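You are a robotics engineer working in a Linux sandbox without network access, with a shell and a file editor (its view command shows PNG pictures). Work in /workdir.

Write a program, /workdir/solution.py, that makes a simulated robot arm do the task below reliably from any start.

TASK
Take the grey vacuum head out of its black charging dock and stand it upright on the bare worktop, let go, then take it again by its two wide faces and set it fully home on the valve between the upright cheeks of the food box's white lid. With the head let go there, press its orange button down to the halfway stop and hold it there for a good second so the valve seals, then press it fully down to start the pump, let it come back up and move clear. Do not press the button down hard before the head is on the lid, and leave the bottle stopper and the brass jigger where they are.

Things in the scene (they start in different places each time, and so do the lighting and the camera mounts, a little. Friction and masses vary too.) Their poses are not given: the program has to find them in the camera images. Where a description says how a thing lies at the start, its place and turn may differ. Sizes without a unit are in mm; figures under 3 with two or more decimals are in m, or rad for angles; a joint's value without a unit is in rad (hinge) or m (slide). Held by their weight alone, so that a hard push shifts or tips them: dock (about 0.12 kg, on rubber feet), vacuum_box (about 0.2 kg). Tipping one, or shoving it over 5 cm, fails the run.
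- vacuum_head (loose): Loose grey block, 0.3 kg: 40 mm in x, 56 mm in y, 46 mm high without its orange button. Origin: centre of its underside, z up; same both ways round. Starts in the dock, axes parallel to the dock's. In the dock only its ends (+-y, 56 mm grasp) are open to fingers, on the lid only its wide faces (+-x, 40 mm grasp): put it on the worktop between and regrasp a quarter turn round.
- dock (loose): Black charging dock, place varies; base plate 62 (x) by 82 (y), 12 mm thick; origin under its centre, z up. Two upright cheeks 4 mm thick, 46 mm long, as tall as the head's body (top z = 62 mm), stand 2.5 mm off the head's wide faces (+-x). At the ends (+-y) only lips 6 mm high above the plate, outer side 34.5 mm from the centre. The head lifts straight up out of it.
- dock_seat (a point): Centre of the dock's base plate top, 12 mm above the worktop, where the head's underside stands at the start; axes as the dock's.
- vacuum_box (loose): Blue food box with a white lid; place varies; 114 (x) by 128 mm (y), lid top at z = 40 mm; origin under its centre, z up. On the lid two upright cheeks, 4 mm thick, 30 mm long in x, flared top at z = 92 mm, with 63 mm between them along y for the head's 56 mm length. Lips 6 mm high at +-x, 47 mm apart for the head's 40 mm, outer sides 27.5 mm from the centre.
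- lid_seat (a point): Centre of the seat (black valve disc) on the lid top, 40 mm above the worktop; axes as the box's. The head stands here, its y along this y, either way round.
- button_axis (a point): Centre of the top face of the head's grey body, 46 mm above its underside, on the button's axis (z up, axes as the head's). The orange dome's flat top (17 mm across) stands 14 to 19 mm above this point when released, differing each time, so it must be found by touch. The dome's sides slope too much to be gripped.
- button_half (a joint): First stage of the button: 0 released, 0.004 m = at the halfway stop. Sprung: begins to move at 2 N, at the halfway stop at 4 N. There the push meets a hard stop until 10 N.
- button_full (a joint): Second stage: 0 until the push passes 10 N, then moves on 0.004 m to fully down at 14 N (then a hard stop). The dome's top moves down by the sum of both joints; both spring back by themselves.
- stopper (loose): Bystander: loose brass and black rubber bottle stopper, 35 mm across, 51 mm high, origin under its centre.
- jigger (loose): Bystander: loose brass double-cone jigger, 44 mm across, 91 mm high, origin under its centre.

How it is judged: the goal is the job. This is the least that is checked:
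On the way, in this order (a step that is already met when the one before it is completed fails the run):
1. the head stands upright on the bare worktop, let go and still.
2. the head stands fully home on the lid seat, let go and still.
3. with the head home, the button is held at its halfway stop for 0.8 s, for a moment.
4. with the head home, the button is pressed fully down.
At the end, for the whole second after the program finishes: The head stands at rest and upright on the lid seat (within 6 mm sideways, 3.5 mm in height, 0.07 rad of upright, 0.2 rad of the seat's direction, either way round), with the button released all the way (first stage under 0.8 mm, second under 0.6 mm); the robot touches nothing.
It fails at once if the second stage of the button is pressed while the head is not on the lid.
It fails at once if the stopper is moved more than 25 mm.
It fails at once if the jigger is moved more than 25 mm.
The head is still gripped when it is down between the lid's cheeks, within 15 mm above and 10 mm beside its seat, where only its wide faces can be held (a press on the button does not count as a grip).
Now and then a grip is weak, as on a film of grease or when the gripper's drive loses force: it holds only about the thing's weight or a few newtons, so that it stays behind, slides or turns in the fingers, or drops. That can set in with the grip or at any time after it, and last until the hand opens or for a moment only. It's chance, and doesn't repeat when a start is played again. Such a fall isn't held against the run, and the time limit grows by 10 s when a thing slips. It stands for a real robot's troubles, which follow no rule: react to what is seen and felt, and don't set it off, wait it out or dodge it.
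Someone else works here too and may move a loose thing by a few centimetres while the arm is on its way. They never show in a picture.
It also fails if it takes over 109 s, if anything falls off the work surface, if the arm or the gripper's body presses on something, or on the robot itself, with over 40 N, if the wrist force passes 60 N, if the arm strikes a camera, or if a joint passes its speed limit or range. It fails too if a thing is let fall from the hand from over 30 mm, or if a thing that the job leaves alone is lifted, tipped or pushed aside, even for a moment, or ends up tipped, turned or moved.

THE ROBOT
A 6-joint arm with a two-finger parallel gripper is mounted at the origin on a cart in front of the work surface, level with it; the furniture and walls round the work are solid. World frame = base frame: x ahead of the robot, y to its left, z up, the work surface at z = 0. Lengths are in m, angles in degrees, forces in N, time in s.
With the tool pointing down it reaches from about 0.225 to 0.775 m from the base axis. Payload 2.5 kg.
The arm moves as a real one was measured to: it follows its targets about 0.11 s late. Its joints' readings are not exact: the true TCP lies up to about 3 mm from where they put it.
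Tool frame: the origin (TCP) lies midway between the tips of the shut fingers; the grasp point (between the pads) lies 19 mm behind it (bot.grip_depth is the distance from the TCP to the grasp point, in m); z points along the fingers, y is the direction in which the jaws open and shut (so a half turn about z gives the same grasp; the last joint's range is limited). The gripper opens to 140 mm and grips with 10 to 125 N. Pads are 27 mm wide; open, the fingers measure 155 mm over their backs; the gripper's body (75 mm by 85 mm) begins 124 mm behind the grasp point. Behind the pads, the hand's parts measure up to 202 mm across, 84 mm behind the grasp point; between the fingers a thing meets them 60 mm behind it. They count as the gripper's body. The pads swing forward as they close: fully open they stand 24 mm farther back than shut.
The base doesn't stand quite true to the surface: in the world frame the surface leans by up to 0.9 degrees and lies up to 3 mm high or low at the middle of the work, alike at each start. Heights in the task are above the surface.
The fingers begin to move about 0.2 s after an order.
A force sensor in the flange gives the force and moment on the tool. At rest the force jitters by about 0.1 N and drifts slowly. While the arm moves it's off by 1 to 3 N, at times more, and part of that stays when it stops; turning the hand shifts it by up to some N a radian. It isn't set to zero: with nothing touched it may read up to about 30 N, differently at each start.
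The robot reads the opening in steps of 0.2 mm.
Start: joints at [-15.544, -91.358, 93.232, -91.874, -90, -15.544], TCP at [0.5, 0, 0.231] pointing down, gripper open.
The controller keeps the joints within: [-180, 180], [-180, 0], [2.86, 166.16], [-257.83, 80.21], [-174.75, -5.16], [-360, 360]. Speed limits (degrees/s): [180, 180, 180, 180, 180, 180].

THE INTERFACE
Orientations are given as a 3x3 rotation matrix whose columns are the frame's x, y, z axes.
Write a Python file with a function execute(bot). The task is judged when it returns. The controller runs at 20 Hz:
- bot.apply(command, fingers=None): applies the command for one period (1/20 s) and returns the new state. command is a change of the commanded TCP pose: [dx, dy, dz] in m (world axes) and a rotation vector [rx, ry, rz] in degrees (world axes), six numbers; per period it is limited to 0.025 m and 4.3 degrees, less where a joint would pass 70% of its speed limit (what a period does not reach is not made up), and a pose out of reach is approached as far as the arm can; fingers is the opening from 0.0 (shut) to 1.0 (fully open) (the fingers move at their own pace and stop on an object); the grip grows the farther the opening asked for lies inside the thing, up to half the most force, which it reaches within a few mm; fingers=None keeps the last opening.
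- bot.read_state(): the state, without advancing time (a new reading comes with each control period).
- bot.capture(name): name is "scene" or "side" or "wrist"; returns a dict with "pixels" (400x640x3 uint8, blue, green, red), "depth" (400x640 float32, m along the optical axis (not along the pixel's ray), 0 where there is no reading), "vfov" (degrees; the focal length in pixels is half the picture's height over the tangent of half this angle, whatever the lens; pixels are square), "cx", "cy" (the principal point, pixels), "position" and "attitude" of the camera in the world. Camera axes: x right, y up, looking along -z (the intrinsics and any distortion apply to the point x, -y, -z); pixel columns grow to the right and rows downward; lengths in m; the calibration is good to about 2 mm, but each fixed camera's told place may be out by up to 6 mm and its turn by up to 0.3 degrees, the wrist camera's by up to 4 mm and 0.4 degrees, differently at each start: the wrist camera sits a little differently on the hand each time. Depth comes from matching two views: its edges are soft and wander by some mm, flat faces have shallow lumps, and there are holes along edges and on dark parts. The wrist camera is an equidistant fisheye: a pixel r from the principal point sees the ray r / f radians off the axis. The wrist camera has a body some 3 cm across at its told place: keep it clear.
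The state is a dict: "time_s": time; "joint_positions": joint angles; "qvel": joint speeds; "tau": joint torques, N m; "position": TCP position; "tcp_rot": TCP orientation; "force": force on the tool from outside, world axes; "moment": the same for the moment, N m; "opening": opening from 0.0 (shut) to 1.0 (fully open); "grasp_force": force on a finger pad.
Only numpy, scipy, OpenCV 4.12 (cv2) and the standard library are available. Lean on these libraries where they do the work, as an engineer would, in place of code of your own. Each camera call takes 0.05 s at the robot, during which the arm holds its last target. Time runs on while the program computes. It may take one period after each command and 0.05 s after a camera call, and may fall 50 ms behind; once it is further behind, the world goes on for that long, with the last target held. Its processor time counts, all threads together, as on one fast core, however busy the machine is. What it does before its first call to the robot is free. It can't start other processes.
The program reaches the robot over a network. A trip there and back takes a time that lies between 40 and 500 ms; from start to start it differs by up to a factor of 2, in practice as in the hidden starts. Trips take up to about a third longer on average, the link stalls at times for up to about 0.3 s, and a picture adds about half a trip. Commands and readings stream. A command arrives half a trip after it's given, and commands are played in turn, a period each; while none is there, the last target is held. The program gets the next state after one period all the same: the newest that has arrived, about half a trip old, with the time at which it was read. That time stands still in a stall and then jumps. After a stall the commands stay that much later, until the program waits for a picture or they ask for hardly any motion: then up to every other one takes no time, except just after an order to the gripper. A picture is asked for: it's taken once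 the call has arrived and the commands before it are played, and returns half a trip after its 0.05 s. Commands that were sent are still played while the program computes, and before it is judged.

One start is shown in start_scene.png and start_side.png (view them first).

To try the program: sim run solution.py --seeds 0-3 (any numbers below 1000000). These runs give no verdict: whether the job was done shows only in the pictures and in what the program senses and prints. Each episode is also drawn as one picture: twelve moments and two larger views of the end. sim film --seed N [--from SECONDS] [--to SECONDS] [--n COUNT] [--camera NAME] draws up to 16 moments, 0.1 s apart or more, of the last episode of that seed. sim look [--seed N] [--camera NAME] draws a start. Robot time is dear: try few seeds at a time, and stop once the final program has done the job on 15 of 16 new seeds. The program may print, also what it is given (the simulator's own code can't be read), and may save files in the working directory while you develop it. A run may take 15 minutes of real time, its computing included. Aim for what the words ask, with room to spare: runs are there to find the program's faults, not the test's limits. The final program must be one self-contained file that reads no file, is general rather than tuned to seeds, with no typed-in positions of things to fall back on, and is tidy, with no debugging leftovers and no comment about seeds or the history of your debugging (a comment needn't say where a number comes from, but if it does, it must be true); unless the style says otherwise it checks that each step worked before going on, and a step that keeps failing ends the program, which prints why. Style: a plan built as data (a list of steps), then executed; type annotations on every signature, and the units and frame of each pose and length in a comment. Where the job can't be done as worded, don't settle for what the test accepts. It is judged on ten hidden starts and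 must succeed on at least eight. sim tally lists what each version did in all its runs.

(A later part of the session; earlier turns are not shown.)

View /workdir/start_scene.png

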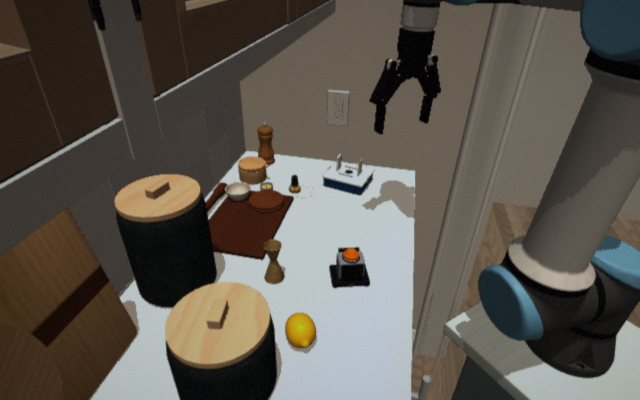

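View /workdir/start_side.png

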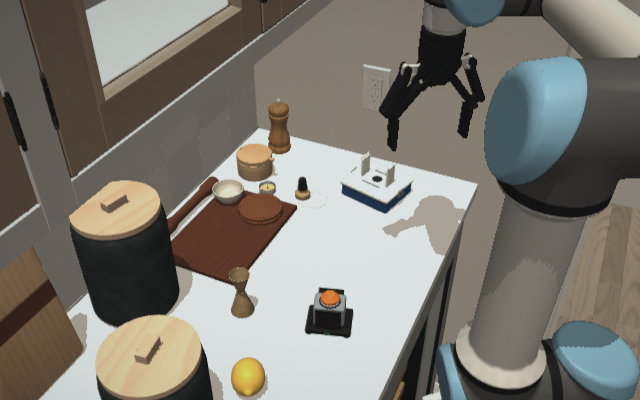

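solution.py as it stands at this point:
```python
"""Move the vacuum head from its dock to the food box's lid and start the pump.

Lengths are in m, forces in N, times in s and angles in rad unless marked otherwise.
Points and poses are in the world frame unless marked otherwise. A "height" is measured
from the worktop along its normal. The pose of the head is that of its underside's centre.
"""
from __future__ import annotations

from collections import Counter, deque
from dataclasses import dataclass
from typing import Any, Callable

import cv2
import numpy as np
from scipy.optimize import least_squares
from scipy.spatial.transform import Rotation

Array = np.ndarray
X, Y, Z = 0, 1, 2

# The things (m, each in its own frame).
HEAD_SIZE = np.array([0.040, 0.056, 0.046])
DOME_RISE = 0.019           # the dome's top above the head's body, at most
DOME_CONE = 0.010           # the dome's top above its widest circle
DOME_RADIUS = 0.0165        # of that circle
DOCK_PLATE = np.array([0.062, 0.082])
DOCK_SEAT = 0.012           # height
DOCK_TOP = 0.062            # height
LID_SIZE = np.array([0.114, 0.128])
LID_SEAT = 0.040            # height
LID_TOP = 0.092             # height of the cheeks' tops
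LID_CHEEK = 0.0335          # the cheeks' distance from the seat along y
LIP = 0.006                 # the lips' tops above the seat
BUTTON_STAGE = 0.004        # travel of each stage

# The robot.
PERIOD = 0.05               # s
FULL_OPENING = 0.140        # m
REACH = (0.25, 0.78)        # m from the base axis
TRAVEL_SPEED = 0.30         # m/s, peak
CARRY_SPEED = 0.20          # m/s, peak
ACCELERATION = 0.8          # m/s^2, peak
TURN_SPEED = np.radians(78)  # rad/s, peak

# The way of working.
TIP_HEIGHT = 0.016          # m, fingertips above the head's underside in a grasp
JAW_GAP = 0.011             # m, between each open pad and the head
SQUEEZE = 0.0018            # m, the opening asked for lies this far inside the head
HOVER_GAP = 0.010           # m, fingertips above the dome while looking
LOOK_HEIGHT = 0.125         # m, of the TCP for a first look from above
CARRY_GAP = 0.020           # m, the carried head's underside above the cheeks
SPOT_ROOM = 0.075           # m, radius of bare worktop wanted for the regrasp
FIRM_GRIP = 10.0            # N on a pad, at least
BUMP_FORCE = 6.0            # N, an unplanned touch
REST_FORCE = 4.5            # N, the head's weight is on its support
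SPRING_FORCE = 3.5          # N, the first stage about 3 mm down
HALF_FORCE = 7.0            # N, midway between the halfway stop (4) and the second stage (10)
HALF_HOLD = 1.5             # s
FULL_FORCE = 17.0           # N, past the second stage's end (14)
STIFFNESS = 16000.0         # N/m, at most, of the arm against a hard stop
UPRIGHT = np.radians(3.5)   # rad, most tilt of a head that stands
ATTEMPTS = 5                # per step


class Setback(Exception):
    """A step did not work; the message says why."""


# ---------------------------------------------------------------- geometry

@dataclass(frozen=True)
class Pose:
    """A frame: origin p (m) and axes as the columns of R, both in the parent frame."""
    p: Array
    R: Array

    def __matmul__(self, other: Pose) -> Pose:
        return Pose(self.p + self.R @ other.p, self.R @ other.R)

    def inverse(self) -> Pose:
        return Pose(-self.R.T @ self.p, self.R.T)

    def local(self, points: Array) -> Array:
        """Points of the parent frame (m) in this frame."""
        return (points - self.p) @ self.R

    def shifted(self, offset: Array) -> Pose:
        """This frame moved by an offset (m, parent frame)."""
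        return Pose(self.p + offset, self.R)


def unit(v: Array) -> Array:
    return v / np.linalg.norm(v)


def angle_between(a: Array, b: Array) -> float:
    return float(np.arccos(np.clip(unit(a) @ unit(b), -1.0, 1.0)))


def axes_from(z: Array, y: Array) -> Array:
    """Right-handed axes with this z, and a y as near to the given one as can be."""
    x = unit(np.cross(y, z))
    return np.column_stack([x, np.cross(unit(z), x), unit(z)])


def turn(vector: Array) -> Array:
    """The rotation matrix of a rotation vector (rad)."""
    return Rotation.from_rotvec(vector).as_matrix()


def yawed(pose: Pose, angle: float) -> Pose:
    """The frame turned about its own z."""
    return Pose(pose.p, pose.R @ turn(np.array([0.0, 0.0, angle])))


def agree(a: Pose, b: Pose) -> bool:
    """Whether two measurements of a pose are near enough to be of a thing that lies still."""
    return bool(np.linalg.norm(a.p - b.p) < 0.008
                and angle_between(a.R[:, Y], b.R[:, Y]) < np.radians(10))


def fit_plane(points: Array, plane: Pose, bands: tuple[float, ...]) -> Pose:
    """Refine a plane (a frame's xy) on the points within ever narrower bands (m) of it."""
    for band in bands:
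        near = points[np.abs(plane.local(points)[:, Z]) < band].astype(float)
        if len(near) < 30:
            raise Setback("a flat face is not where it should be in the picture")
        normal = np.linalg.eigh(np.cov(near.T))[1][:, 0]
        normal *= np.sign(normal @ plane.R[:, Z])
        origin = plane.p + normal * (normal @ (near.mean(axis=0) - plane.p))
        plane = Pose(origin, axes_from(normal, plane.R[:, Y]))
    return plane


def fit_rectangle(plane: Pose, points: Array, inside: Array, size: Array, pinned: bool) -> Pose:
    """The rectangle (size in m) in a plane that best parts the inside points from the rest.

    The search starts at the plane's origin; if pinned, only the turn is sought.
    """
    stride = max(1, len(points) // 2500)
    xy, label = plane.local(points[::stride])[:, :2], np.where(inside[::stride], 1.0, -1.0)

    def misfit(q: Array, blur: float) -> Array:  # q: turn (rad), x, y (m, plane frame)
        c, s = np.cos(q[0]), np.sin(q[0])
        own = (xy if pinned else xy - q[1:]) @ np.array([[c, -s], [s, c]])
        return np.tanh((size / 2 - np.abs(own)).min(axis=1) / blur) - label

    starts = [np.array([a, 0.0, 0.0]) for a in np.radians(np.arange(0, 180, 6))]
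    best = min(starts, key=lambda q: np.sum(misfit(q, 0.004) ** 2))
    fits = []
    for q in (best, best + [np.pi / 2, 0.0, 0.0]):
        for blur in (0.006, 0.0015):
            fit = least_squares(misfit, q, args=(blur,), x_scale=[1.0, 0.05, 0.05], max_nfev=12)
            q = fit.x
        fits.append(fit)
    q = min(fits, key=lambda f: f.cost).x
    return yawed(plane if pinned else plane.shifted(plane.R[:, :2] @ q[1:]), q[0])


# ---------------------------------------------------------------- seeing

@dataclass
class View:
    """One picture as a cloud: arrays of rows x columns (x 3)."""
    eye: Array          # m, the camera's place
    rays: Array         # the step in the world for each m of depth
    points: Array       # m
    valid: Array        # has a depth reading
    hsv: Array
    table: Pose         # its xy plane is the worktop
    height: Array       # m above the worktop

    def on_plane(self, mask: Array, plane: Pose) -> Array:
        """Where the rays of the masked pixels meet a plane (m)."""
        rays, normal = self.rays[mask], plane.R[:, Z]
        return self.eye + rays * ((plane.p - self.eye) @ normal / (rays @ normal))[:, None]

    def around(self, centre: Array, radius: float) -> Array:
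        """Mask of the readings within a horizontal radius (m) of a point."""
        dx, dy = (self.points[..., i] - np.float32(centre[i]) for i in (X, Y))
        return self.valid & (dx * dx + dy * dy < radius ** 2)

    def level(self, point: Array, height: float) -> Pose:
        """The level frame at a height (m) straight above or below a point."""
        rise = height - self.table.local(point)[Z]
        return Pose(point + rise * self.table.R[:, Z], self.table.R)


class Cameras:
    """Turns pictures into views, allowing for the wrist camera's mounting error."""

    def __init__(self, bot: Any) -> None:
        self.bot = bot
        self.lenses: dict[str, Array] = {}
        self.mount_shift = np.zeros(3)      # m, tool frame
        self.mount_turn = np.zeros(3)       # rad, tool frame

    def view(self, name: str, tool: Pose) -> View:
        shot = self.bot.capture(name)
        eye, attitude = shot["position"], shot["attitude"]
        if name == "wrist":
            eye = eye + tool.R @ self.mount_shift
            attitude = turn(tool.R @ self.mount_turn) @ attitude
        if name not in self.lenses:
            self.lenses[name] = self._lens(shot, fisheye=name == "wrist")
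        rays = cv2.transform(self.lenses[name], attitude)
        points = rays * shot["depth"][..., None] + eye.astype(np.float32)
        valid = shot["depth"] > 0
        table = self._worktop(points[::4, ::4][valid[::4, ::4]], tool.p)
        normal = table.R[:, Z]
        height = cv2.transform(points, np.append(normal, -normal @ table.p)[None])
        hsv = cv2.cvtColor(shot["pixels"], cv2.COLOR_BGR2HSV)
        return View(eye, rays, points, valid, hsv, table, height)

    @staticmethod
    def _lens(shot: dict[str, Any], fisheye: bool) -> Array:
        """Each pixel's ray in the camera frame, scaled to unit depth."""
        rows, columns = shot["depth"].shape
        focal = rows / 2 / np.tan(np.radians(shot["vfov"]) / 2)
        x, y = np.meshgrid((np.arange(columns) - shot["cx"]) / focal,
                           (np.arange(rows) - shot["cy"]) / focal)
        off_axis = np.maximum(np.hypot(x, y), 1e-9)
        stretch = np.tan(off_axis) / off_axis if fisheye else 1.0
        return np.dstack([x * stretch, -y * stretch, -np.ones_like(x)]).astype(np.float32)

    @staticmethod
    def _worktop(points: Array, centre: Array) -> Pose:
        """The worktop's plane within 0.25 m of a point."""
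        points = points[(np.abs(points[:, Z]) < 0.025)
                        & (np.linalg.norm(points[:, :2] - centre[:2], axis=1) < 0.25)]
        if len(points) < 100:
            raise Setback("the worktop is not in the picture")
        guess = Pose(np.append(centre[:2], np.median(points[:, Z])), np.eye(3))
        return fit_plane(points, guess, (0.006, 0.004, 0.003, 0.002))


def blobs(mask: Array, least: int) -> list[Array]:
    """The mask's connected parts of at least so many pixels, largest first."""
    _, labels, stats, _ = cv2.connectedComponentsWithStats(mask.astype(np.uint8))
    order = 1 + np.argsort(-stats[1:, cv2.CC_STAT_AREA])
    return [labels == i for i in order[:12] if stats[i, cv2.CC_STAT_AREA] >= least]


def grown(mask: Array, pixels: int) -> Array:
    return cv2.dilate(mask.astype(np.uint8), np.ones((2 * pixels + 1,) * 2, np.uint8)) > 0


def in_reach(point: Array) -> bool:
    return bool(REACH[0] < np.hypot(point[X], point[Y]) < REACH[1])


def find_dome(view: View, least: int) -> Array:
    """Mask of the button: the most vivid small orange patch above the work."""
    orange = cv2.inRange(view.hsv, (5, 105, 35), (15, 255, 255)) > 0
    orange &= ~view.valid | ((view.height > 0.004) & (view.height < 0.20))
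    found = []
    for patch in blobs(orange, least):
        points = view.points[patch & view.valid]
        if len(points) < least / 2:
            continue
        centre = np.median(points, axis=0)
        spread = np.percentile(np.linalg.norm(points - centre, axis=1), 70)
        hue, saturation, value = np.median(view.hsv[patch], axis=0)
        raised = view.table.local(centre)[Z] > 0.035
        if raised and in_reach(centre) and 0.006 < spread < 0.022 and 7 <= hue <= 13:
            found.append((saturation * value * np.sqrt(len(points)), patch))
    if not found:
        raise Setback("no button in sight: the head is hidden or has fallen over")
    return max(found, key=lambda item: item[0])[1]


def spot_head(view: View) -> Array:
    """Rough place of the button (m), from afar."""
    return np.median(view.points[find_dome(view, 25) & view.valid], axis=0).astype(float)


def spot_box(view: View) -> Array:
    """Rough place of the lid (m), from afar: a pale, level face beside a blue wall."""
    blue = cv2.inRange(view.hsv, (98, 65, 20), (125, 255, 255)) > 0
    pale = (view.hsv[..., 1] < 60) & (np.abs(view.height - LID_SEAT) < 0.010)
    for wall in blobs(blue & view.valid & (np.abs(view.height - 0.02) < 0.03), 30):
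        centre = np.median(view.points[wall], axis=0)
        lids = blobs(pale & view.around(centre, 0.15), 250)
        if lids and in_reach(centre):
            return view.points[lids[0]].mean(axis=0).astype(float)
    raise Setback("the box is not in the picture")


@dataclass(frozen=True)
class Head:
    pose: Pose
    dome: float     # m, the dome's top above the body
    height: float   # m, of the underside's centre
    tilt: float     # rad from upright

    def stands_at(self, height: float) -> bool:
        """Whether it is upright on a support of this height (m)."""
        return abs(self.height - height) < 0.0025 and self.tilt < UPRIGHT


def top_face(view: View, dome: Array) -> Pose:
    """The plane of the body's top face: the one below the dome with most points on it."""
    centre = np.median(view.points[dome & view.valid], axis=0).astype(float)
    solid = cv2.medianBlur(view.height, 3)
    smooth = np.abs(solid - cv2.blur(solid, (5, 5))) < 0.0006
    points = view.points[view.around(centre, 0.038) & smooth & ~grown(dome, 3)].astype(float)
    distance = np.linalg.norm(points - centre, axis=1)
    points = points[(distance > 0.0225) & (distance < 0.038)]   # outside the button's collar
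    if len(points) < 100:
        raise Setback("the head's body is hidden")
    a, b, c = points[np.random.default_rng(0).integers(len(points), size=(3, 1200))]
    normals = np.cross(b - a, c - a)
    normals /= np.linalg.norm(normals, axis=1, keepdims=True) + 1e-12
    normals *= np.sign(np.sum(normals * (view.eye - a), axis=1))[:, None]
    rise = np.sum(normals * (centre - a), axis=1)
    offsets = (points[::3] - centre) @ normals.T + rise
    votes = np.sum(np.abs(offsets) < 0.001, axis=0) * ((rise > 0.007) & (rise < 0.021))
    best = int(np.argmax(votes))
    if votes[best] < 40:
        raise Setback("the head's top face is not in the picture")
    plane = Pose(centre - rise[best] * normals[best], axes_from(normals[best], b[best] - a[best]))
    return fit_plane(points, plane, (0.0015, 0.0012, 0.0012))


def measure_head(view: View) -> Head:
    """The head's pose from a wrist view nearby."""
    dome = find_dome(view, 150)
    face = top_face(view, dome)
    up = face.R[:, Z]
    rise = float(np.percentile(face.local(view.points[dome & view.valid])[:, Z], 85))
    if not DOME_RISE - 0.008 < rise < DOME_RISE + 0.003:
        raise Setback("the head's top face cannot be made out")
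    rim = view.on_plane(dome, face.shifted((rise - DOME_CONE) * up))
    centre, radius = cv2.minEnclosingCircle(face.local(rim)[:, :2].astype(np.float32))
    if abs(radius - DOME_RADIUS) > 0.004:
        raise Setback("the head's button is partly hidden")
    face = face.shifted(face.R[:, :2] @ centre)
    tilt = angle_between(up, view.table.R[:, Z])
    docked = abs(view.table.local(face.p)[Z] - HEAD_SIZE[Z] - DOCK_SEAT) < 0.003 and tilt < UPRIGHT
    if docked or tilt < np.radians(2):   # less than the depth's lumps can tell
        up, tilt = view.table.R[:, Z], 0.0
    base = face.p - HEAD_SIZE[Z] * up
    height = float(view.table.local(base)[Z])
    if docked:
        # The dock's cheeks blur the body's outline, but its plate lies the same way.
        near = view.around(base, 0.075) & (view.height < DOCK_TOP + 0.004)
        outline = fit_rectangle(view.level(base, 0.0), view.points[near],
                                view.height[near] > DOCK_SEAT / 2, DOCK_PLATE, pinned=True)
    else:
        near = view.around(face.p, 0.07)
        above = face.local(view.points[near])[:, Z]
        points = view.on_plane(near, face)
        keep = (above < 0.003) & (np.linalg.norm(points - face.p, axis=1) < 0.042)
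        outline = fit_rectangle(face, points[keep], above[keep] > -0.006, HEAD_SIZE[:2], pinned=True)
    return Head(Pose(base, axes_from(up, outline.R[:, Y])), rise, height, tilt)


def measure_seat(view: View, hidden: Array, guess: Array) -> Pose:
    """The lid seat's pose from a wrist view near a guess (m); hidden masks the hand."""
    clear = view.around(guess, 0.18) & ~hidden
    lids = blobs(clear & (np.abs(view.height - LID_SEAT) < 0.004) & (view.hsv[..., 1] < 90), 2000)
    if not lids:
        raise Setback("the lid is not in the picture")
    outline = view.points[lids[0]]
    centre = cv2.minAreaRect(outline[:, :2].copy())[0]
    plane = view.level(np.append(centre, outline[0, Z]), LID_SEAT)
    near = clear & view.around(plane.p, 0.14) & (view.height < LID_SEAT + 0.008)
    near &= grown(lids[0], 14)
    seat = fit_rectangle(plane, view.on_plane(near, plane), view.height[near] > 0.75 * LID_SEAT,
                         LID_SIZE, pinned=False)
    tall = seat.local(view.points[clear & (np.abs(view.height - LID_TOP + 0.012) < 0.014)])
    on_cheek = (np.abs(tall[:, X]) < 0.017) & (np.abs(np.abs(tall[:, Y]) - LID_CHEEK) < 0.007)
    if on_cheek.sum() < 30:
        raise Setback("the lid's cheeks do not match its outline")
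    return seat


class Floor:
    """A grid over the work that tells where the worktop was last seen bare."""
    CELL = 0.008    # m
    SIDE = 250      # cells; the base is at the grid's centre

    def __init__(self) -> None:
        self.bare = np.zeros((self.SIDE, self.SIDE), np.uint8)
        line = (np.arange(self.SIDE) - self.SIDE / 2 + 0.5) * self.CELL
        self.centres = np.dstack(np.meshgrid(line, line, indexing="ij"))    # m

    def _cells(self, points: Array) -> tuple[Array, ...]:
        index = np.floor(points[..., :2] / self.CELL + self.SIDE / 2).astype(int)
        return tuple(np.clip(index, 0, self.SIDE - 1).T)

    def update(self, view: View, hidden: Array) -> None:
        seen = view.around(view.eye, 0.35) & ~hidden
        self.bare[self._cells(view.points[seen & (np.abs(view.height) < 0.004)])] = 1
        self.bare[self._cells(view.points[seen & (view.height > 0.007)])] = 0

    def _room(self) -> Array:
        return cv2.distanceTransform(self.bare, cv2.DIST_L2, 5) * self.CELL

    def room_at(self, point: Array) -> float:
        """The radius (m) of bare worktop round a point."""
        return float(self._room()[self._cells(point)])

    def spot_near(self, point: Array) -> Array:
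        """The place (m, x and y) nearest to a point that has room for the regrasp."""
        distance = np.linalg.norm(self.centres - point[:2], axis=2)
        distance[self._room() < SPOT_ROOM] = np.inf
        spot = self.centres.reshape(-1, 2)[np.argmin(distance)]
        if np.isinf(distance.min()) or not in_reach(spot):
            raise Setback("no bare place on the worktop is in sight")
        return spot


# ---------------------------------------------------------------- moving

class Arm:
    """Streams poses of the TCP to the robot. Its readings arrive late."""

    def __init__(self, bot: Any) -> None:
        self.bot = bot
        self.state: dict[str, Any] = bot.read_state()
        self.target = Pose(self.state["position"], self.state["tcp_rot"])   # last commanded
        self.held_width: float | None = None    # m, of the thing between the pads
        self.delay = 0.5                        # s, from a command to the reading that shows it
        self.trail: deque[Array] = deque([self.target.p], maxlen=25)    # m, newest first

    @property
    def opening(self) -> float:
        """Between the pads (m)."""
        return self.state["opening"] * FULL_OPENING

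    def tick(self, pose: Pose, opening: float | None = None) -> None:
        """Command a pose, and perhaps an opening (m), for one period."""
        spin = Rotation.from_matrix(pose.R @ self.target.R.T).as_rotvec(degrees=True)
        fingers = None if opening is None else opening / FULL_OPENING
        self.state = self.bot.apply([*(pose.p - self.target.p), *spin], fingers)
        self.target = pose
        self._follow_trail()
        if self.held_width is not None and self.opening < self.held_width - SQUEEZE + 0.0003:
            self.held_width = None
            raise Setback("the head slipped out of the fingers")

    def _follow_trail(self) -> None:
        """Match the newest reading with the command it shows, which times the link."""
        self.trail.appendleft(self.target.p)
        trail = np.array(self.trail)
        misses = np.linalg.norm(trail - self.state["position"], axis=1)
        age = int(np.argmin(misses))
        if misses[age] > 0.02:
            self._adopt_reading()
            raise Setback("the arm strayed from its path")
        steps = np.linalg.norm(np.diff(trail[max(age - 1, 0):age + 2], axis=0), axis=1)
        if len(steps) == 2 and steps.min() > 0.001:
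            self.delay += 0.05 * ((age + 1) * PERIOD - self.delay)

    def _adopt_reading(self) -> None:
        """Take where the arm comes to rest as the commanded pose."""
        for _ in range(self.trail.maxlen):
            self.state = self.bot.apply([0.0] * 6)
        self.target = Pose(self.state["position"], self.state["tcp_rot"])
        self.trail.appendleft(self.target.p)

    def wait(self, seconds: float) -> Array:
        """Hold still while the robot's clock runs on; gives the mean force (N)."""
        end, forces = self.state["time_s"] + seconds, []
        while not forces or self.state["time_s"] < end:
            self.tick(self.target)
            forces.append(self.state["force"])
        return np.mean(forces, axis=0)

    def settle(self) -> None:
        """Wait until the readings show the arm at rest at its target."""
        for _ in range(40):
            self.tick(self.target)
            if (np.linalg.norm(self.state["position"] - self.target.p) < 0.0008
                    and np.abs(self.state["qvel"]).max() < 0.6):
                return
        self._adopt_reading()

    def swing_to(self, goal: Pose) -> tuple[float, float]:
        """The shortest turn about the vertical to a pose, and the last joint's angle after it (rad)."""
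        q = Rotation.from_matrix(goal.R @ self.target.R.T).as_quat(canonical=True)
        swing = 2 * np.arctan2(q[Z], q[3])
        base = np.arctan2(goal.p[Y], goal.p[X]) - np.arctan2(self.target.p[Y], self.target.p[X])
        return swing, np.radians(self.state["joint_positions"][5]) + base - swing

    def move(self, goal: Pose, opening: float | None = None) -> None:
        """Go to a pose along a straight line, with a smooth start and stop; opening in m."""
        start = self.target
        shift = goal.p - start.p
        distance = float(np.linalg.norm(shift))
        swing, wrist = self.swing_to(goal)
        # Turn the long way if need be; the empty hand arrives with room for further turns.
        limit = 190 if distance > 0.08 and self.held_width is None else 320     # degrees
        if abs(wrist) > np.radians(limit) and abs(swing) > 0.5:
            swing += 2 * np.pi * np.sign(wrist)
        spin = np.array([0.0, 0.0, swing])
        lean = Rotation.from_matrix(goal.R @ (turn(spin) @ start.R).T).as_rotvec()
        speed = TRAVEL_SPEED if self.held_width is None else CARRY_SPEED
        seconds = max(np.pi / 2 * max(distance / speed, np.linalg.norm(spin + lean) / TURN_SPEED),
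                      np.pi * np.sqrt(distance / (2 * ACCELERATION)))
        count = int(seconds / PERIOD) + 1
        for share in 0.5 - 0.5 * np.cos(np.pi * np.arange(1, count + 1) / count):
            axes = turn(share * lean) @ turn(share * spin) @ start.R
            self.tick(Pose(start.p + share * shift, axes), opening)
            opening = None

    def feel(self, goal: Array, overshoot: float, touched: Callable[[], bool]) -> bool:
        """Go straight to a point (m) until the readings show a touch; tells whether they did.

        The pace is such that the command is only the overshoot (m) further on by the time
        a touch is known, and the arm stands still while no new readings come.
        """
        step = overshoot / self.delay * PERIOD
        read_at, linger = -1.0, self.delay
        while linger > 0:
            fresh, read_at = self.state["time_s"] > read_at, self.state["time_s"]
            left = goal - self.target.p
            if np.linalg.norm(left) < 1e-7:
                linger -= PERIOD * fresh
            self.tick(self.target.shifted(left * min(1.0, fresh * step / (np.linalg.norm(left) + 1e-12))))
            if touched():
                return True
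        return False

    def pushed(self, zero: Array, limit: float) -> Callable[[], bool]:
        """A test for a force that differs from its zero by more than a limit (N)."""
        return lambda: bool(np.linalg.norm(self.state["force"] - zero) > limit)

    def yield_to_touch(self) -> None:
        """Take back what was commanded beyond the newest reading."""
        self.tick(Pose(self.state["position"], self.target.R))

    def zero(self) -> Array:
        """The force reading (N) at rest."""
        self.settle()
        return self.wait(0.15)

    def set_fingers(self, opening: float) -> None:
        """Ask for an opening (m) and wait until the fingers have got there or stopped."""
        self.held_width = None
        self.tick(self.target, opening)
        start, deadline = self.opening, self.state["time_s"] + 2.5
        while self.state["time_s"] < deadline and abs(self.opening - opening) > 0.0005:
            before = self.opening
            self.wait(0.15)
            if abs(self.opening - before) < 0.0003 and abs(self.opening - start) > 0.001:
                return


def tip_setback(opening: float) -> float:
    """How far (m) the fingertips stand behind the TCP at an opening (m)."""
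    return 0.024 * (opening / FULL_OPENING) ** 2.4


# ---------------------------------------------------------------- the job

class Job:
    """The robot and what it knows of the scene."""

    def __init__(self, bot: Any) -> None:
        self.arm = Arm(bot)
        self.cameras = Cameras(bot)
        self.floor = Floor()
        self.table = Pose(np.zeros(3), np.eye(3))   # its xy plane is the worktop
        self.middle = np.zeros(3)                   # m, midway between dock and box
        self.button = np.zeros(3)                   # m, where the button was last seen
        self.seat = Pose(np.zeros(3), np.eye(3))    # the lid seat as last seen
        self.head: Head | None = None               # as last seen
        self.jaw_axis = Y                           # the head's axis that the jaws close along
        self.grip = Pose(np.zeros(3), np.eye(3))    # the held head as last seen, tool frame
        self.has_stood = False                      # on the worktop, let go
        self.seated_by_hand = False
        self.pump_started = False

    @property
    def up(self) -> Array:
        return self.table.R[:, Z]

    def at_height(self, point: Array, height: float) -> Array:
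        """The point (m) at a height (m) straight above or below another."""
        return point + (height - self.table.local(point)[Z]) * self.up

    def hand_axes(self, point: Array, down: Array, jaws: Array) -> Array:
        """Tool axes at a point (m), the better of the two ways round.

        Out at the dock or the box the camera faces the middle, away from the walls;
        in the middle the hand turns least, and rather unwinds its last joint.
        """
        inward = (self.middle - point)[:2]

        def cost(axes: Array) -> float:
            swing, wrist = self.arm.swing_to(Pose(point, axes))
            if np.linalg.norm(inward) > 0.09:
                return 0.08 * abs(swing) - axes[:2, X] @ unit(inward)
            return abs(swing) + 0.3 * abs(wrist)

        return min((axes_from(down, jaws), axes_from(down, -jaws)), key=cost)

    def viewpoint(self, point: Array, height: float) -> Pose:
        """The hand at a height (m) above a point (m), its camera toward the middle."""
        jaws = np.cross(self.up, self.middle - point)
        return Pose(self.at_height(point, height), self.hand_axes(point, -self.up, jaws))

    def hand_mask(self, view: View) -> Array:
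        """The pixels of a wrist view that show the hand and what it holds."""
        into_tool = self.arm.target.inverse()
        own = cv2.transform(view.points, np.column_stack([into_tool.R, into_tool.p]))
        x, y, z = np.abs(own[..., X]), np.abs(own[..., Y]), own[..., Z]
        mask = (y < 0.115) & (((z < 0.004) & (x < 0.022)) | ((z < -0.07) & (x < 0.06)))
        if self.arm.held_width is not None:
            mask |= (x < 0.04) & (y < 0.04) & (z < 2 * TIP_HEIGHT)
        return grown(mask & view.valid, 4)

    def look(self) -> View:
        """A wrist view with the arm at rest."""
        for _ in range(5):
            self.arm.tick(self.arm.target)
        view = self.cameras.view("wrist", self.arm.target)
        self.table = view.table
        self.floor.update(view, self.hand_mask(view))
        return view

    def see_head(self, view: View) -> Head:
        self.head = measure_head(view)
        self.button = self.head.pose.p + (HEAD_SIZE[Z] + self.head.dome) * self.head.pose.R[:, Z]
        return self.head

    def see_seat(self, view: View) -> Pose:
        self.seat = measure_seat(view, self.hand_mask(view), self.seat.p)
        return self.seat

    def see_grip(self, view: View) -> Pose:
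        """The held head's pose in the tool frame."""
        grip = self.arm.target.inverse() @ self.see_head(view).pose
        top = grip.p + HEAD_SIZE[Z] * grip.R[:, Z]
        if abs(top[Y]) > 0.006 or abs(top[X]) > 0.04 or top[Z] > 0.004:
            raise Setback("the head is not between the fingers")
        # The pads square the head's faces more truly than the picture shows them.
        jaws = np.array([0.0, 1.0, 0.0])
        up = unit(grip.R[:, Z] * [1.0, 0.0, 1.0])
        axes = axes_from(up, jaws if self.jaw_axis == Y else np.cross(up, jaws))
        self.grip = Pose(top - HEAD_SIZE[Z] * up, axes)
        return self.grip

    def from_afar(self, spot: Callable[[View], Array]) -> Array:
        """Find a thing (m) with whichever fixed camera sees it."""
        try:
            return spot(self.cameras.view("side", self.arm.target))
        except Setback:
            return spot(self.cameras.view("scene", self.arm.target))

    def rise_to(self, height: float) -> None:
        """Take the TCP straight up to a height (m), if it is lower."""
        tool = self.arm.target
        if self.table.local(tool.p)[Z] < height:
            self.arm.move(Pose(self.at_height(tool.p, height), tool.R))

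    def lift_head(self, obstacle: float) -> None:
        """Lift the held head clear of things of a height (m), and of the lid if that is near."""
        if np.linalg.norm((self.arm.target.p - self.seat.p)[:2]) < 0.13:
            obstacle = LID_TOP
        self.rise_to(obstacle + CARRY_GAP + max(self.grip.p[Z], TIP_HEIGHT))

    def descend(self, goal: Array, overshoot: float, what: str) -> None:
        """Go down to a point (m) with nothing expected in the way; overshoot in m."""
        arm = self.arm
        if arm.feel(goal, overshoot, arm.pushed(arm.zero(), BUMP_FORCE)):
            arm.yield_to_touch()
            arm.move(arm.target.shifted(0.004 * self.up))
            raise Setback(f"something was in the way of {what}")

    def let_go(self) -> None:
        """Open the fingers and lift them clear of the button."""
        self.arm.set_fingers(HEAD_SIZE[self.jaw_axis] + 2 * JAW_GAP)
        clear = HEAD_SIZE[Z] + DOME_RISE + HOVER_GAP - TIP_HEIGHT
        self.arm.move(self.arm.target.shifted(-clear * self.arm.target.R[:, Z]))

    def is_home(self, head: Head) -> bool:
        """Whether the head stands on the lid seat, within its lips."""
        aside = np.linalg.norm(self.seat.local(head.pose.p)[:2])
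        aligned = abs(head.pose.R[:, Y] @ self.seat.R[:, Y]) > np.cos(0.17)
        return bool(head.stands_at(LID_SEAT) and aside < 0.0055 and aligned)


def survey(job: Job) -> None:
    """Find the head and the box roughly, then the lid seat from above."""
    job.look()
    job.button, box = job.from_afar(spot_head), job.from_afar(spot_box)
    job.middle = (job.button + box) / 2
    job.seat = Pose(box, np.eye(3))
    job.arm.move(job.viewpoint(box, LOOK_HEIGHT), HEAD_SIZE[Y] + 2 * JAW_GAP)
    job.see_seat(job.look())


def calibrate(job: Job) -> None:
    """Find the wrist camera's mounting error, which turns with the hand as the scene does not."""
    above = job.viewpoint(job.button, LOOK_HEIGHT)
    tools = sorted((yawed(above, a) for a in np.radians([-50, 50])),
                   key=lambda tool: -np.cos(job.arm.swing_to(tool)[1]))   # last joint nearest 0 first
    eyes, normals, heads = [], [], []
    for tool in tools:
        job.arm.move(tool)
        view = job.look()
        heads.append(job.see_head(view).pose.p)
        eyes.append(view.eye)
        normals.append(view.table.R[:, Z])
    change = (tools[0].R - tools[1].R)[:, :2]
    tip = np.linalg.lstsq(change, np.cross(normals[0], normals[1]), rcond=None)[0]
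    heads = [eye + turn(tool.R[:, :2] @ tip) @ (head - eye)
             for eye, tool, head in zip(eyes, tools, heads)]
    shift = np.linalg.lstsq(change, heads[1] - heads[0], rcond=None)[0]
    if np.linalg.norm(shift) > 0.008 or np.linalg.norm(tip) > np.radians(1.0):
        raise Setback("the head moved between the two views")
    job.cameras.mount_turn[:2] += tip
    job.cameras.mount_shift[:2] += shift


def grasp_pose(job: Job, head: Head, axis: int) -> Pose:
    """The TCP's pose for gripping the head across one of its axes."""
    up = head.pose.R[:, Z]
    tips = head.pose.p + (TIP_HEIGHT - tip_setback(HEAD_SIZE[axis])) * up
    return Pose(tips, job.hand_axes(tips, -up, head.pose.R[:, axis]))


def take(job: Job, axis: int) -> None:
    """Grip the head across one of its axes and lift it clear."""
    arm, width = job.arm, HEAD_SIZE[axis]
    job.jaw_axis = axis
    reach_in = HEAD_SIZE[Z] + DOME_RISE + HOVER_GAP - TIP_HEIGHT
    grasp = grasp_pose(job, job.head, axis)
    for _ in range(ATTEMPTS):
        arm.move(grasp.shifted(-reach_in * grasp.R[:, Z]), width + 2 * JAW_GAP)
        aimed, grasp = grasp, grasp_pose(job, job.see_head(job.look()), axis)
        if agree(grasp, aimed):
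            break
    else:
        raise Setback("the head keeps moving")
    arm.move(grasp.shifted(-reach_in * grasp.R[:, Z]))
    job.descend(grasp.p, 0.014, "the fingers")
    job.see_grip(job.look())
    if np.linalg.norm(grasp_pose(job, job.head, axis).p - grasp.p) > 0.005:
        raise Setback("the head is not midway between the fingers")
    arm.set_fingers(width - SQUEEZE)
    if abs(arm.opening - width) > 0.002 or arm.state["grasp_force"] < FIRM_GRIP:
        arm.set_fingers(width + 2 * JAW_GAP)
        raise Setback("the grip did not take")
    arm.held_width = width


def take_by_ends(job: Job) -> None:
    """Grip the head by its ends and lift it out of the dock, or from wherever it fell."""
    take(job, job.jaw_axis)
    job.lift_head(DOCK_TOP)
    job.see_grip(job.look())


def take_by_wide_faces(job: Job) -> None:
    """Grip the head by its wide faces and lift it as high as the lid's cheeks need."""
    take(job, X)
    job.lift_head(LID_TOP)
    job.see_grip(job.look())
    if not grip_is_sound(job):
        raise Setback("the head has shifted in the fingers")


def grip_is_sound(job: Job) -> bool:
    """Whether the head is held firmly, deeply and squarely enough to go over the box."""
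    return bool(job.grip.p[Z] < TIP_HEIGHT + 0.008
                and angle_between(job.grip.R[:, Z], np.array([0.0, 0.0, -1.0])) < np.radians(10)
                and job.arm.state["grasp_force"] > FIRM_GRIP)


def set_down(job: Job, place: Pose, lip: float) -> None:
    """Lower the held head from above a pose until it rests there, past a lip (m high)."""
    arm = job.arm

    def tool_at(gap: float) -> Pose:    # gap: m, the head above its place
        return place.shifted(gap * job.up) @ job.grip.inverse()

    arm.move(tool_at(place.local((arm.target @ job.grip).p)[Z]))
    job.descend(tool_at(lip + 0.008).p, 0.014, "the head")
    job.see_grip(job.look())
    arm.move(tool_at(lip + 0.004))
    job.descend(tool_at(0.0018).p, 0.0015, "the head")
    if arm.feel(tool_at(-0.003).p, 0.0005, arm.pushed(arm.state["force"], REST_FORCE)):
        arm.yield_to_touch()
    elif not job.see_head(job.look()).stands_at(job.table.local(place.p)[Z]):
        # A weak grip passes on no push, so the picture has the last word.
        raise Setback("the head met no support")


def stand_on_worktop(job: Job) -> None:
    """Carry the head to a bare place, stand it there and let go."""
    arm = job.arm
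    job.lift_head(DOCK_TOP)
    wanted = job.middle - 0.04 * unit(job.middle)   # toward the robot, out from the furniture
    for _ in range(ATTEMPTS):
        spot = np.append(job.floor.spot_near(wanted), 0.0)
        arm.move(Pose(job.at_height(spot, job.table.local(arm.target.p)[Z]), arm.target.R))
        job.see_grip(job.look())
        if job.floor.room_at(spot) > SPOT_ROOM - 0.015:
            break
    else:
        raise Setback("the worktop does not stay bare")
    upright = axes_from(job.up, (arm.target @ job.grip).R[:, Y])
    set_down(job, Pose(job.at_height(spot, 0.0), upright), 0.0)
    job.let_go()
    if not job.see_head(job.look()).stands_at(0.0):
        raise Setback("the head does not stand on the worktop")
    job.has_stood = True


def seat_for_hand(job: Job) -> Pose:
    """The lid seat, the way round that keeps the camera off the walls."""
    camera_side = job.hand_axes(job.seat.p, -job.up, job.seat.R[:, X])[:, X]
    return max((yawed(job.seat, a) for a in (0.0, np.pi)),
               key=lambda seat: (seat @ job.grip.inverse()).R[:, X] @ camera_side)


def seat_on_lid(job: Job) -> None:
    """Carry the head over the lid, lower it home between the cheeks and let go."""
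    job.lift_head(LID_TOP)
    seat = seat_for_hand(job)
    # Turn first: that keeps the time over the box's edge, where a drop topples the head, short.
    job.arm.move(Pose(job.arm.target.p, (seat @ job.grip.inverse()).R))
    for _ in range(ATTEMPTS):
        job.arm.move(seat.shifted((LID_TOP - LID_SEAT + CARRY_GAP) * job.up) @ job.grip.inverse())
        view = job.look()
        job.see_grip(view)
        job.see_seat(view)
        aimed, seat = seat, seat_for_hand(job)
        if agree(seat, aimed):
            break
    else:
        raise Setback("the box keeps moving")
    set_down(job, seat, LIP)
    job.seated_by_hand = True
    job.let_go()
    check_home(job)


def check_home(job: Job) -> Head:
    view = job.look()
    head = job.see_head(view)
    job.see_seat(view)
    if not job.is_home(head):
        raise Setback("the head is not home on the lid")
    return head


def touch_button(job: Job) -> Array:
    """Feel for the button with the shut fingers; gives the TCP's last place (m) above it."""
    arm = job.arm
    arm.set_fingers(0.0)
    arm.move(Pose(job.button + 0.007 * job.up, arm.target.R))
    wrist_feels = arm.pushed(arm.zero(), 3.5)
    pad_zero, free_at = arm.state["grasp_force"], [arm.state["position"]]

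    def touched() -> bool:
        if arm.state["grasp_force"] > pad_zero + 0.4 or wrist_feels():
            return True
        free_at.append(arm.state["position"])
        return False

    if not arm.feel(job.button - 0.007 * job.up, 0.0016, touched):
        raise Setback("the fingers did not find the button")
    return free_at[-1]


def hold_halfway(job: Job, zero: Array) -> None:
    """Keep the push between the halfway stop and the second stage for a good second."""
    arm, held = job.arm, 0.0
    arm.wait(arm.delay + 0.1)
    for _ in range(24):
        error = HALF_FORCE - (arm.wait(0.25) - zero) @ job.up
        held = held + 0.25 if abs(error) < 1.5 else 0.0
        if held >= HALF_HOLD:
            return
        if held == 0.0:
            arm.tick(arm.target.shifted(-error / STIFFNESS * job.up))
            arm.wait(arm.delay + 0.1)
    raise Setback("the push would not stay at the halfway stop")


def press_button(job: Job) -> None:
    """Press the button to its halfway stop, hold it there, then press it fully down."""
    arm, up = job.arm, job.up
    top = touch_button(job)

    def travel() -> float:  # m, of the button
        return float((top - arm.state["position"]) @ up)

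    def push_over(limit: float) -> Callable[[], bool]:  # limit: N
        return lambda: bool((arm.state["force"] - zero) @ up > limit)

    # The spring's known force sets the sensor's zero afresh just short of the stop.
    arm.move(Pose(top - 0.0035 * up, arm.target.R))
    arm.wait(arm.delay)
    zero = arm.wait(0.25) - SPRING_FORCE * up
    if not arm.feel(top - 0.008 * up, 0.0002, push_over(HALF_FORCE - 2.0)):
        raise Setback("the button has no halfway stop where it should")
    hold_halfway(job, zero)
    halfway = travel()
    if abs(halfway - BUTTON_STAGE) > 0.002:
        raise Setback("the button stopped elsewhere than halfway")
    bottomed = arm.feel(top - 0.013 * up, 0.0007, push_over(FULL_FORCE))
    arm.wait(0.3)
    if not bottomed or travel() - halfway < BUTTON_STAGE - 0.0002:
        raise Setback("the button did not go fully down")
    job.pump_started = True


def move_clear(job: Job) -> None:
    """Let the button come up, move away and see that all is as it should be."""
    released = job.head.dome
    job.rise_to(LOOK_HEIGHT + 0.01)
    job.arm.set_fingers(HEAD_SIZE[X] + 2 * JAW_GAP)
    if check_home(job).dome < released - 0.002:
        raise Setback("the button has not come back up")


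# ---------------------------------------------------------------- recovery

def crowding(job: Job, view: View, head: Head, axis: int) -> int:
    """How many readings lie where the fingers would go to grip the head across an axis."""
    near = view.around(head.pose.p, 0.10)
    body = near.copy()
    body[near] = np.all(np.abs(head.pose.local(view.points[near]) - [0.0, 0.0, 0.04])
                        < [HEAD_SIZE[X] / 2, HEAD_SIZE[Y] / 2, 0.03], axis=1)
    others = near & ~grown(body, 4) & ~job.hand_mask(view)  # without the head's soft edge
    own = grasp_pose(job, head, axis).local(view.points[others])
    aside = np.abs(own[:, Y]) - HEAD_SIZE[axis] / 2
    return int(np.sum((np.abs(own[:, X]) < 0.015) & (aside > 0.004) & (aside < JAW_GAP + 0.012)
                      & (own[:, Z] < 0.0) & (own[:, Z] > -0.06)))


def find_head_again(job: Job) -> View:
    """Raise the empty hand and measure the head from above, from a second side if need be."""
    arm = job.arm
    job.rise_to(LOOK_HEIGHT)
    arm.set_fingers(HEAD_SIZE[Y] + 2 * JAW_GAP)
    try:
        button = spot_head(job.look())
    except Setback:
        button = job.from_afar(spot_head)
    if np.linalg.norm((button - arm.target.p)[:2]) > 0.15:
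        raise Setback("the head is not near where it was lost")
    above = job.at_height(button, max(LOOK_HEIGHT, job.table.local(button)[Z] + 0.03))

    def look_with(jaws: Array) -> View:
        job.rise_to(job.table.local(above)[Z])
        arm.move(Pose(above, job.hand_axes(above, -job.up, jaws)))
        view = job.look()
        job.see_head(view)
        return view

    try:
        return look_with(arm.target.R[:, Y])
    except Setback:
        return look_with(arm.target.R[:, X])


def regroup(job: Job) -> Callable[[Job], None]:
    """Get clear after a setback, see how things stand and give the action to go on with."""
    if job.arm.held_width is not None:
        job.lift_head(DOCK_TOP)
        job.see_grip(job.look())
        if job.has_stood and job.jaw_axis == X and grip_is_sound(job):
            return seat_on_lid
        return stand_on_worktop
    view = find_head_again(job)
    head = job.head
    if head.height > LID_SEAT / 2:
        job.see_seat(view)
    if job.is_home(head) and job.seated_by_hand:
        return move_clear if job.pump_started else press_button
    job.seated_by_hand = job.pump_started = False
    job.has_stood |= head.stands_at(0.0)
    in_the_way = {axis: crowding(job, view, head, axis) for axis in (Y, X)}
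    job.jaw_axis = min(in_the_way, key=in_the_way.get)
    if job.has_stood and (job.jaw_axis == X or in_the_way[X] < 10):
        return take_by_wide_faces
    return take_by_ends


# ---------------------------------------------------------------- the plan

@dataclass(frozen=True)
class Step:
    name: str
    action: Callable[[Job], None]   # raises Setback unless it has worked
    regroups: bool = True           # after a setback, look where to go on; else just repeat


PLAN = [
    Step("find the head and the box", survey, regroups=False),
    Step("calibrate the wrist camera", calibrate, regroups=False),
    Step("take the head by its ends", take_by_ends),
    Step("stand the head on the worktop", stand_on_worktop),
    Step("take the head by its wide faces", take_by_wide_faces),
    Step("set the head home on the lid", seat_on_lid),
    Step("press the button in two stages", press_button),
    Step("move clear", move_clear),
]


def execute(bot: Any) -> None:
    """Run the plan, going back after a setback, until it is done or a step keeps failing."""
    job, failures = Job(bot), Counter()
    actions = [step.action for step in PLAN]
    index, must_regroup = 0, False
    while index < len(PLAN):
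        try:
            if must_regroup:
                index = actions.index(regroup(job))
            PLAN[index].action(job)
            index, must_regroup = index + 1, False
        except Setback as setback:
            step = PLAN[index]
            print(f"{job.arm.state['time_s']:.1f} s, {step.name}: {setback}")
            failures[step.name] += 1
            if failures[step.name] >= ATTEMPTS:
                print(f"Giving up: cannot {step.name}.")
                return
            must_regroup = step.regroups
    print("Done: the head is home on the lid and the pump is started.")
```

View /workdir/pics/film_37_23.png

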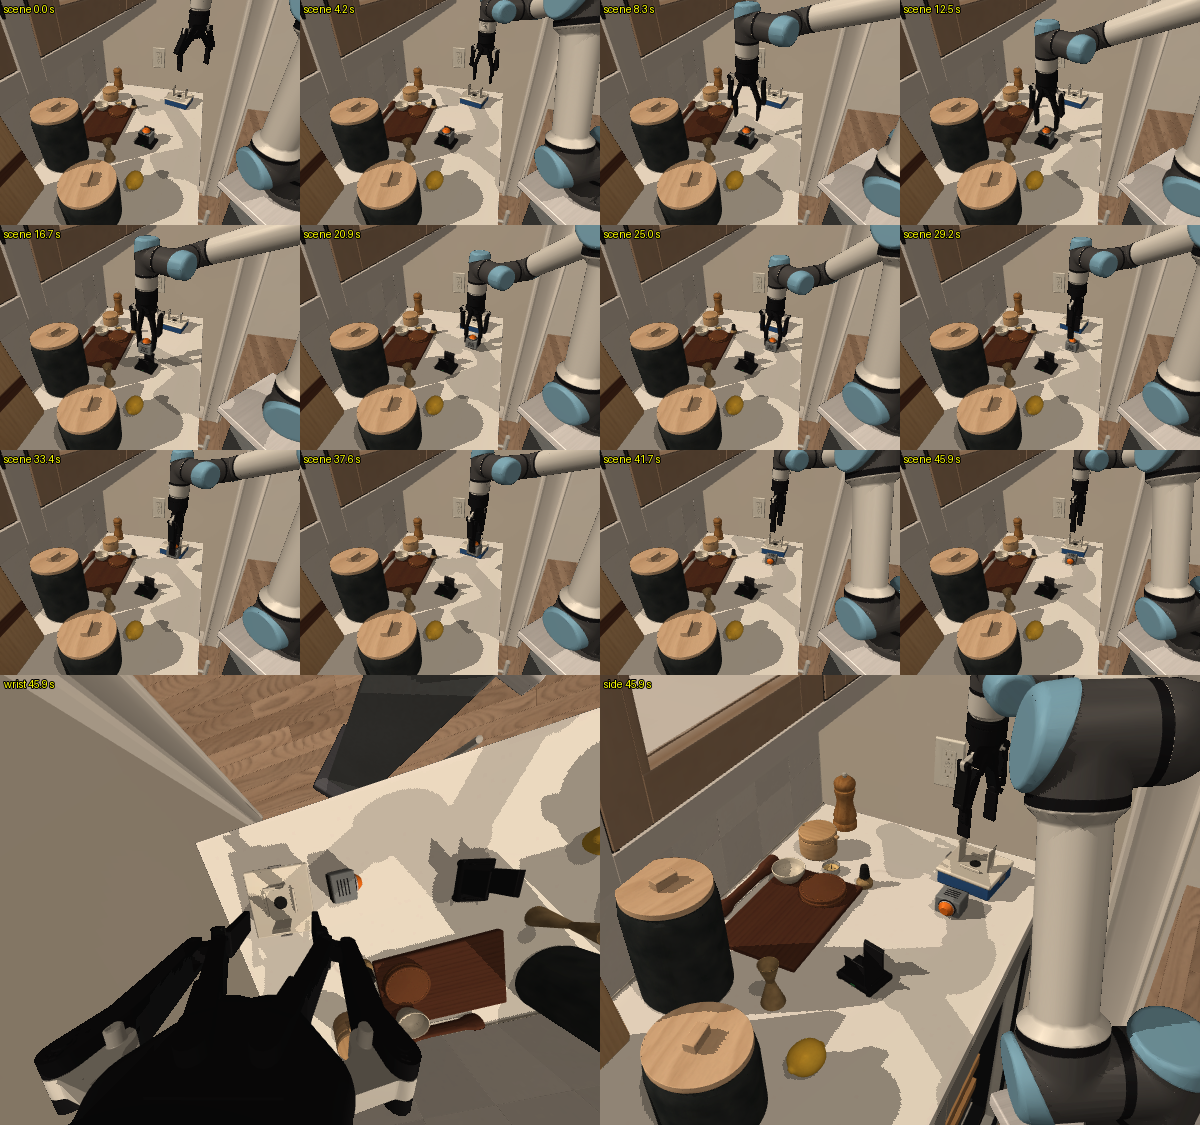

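```bash
cd /workdir; python3 - <<'E'
s=open('solution.py').read()
def rep(a,b):
    global s
    assert s.count(a)==1,(a,s.count(a)); s=s.replace(a,b)
rep('''    wrist_feels = arm.pushed(arm.zero(), 3.5)
''','''    bumped = arm.pushed(arm.zero(), BUMP_FORCE)
''')
rep('''        if arm.state["grasp_force"] > pad_zero + 0.4 or wrist_feels():
            return True
''','''        # The pads feel the spring's first 2 N, which the wrist sensor's drift would hide.
        if arm.state["grasp_force"] > pad_zero + 0.4:
            return True
        if bumped():
            raise Setback("something was in the way of the press")
''')
rep("    if abs(halfway - BUTTON_STAGE) > 0.002:\n","    if not -0.0005 < halfway - BUTTON_STAGE < 0.0025:\n")
rep('''    """Grip the head across one of its axes and lift it clear."""''','''    """Come down on the head and grip it across one of its axes."""''')
rep('''    arm.held_width = width
''','''    arm.held_width = width
    if job.head.stands_at(0.0):
        job.floor.vacate(job.head.pose.p)
''')
rep('''    def _room(self)''','''    def vacate(self, point: Array) -> None:
        """Count the place (m) that the head is taken from as bare again."""
        self.bare[np.linalg.norm(self.centres - point[:2], axis=2) < 0.06] = 1

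    def _room(self)''')
s=s.replace("take_by_ends","take_out")
rep('''    """Grip the head by its ends and lift it out of the dock, or from wherever it fell."""''','''    """Lift the head out of the dock by its ends, or from where it fell by the freer faces."""''')
rep('"take the head by its ends"','"take the head out"')
rep("# N/m, at most, of the arm against a hard stop","# N/m, roughly, of the arm against a hard stop")
rep("TURN_SPEED = np.radians(78)  # rad/s, peak","TURN_SPEED = 1.36           # rad/s, peak")
rep('''        outline = fit_rectangle(face, points[keep], above[keep] > -0.006, HEAD_SIZE[:2], pinned=True)
''','''        outline = fit_rectangle(face, points[keep], above[keep] > -0.006,
                                HEAD_SIZE[:2], pinned=True)
''')
rep('''"""The shortest turn about the vertical to a pose, and the last joint's angle after it (rad)."""''','''"""The shortest turn about the vertical to a pose, and the last joint after it (rad)."""''')
rep('''            if np.linalg.norm(left) < 1e-7:
                linger -= PERIOD * fresh
            self.tick(self.target.shifted(left * min(1.0, fresh * step / (np.linalg.norm(left) + 1e-12))))
''','''            distance = float(np.linalg.norm(left))
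            if fresh and distance < 1e-7:
                linger -= PERIOD    # the last commands have yet to show in the readings
            self.tick(self.target.shifted(left * fresh * step / max(distance, step)))
''')
rep('''    tools = sorted((yawed(above, a) for a in np.radians([-50, 50])),
                   key=lambda tool: -np.cos(job.arm.swing_to(tool)[1]))   # last joint nearest 0 first
''','''    # Of the two views, the one with the last joint nearer its middle comes first.
    tools = sorted((yawed(above, a) for a in np.radians([-50, 50])),
                   key=lambda tool: -np.cos(job.arm.swing_to(tool)[1]))
''')
rep('''    def view(self, name: str, tool: Pose) -> View:
''','''    def view(self, name: str, tool: Pose) -> View:
        """A picture from the named camera, the TCP being at rest at a pose (m, world)."""
''')
rep('''def in_reach(point: Array) -> bool:
''','''def in_reach(point: Array) -> bool:
    """Whether the hand, pointing down, gets above a point (m, world)."""
''')
rep('''class Head:
    pose: Pose
''','''class Head:
    """The vacuum head as measured in one view."""
    pose: Pose      # m, world
''')
rep('''    def _cells(self, points: Array) -> tuple[Array, ...]:
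''','''    def _cells(self, points: Array) -> tuple[Array, ...]:
        """The grid indices of points (m, world)."""
''')
rep('''    def see_head(self, view: View) -> Head:
''','''    def see_head(self, view: View) -> Head:
        """Measure the head (m, world) and remember it."""
''')
rep('''    def see_seat(self, view: View) -> Pose:
''','''    def see_seat(self, view: View) -> Pose:
        """Measure the lid seat (m, world) and remember it."""
''')
rep('''"""The held head's pose in the tool frame."""''','''"""Measure the held head (m, tool frame) and remember it."""''')
rep('''def check_home(job: Job) -> Head:
''','''def check_home(job: Job) -> Head:
    """See that the head stands on the lid seat."""
''')
rep('''for a good second."""
    arm, held''','''for a good second.

    zero is the wrist's reading (N, world) without a push.
    """
    arm, held''')
rep('''Lengths are in m, forces in N, times in s and angles in rad unless marked otherwise.
Points and poses are in the world frame unless marked otherwise. A "height" is measured
from the worktop along its normal. The pose of the head is that of its underside's centre.
''','''Unless marked otherwise, lengths are in m, forces in N, times in s and angles in rad, and
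points and poses are in the world frame. A "height" is measured from the worktop along its
normal. The pose of the head is that of its underside's centre.
''')
open('solution.py','w').write(s)
E
awk 'length>100{print FILENAME":"NR": "length}' solution.py
(cat solution.py wrap.txt; cat <<'E'
_g=grip_is_sound; _n=[0]
def grip_is_sound(job):
    _n[0]+=1
    return _g(job) and _n[0]>2
E
) > devi.py; sim run devi.py --seeds 27 | grep -v see_grip | cut -c1-130
```

```text
seed 27: ran (97.06 s, 2.07 s of it while the program computed)
  peaks (forces smoothed over 0.04 s; joint_speed as a share of its limit): {'wrist_N': 28.36, 'joint_speed': 0.53}; upsets: ['vac
  printed:
          3.0 see_seat [316.1 272.2  37.7] yaw 146.2
      ok survey 0.0-3.0 delay 0.34 padF 0.0 
          6.3 see_head [697.9 -56.3  11.8] yaw 114.0 h 12.3 tilt 0.0 dome 17.5
          8.9 see_head [693.1 -54.8  11.8] yaw 112.3 h 12.4 tilt 0.0 dome 17.5
      ok calibrate 3.0-8.9 delay 0.39 padF 0.0 [-0.4 -1.6  0. ]
         11.0 see_head [694.7 -57.7  12. ] yaw 112.6 h 12.4 tilt 0.0 dome 17.3
         14.1 see_head [695.1 -57.3  11.7] yaw 112.5 h 12.4 tilt 0.0 dome 17.5
    15.8 s, take the head out: the head slipped out of the fingers
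         17.8 see_head [694.  -58.   12.1] yaw 112.8 h 12.4 tilt 0.0 dome 17.5
        crowding 1 0
        crowding 0 338
         18.9 see_head [694.3 -58.4  12. ] yaw 113.9 h 12.4 tilt 0.0 dome 17.5
         21.5 see_head [694.1 -57.6  11.7] yaw 112.5 h 12.4 tilt 0.0 dome 17.5
    23.2 s, take the head out: the head slipped out of the fingers
         25.1 see_head [694.1 -59.6  11.9] yaw 112.7 h 12.1 tilt 0.0 dome 17.6
        crowding 1 0
        crowding 0 261
         26.2 see_head [694.4 -59.8  11.9] yaw 113.4 h 12.4 tilt 0.0 dome 17.4
         29.0 see_head [694.5 -59.3  11.8] yaw 112.6 h 12.5 tilt 0.0 dome 17.5
         31.0 see_head [692.9 -59.1  83.1] yaw 114.8 h 83.5 tilt 0.0 dome 17.6
      ok take_out 25.1-31.0 delay 0.32 padF 26.4 
         33.8 see_head [466.7  92.4  81.9] yaw 115.0 h 83.7 tilt 0.0 dome 17.6
         37.5 see_head [467.7  92.1   6.1] yaw 114.1 h 8.2 tilt 0.0 dome 17.6
         43.5 see_head [467.8  91.6  -2. ] yaw 113.7 h -0.1 tilt 0.0 dome 17.5
      ok stand_on_worktop 31.0-43.5 delay 0.36 padF 0.0 
         45.9 see_head [467.8  91.9  -2. ] yaw 113.7 h -0.1 tilt 0.0 dome 17.5
         48.7 see_head [468.   92.1  -2.3] yaw 114.8 h -0.1 tilt 0.0 dome 17.6
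         50.9 see_head [466.8  91.7 110.3] yaw 113.9 h 111.9 tilt 0.0 dome 17.6
    50.9 s, take the head by its wide faces: the head has shifted in the fingers
         51.5 see_head [466.7  91.6 110.3] yaw 114.0 h 112.0 tilt 0.0 dome 17.6
         52.1 see_head [466.8  91.8 110.3] yaw 113.3 h 112.0 tilt 0.0 dome 17.6
         55.8 see_head [468.   91.9   6.3] yaw 114.6 h 8.5 tilt 0.0 dome 17.6
         61.3 see_head [468.4  92.   -2.1] yaw 114.0 h -0.2 tilt 0.0 dome 17.7
      ok stand_on_worktop 51.5-61.3 delay 0.31 padF 0.0 
         62.0 see_head [467.9  92.   -2.1] yaw 113.6 h -0.2 tilt 0.0 dome 17.6
         64.6 see_head [468.   92.2  -2.3] yaw 114.6 h -0.1 tilt 0.0 dome 17.6
         66.8 see_head [466.7  91.6 110.3] yaw 115.0 h 112.0 tilt 0.0 dome 17.6
      ok take_by_wide_faces 61.3-66.8 delay 0.33 padF 25.3 
         72.4 see_head [315.2 271.7 109.8] yaw 145.7 h 111.8 tilt 0.0 dome 17.5
         72.4 see_seat [317.4 275.9  38.1] yaw 145.8
         75.7 see_head [317.3 276.1  52. ] yaw 146.7 h 54.1 tilt 0.0 dome 17.7
         82.6 see_head [316.9 275.6  37.8] yaw 146.6 h 39.9 tilt 0.0 dome 17.3
         82.6 see_seat [318.1 276.2  38. ] yaw 145.4
      ok seat_on_lid 66.8-82.6 delay 0.32 padF 0.0 
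      ok hold_halfway 88.7-90.7 delay 0.32 padF 3.8 
      ok press_button 82.6-93.7 delay 0.32 padF 13.1 
         95.2 see_head [317.3 275.7  37.9] yaw 145.3 h 39.8 tilt 0.0 dome 17.4
         95.2 see_seat [318.6 276.4  38.1] yaw 145.1
      ok move_clear 93.7-95.2 delay 0.32 padF 0.0 
    Done: the head is home on the lid and the pump is started.
    rec 2633 q6 -204 147
seed 27 drawn, picture: /workdir/pics/film_40_27.png
1 run
```

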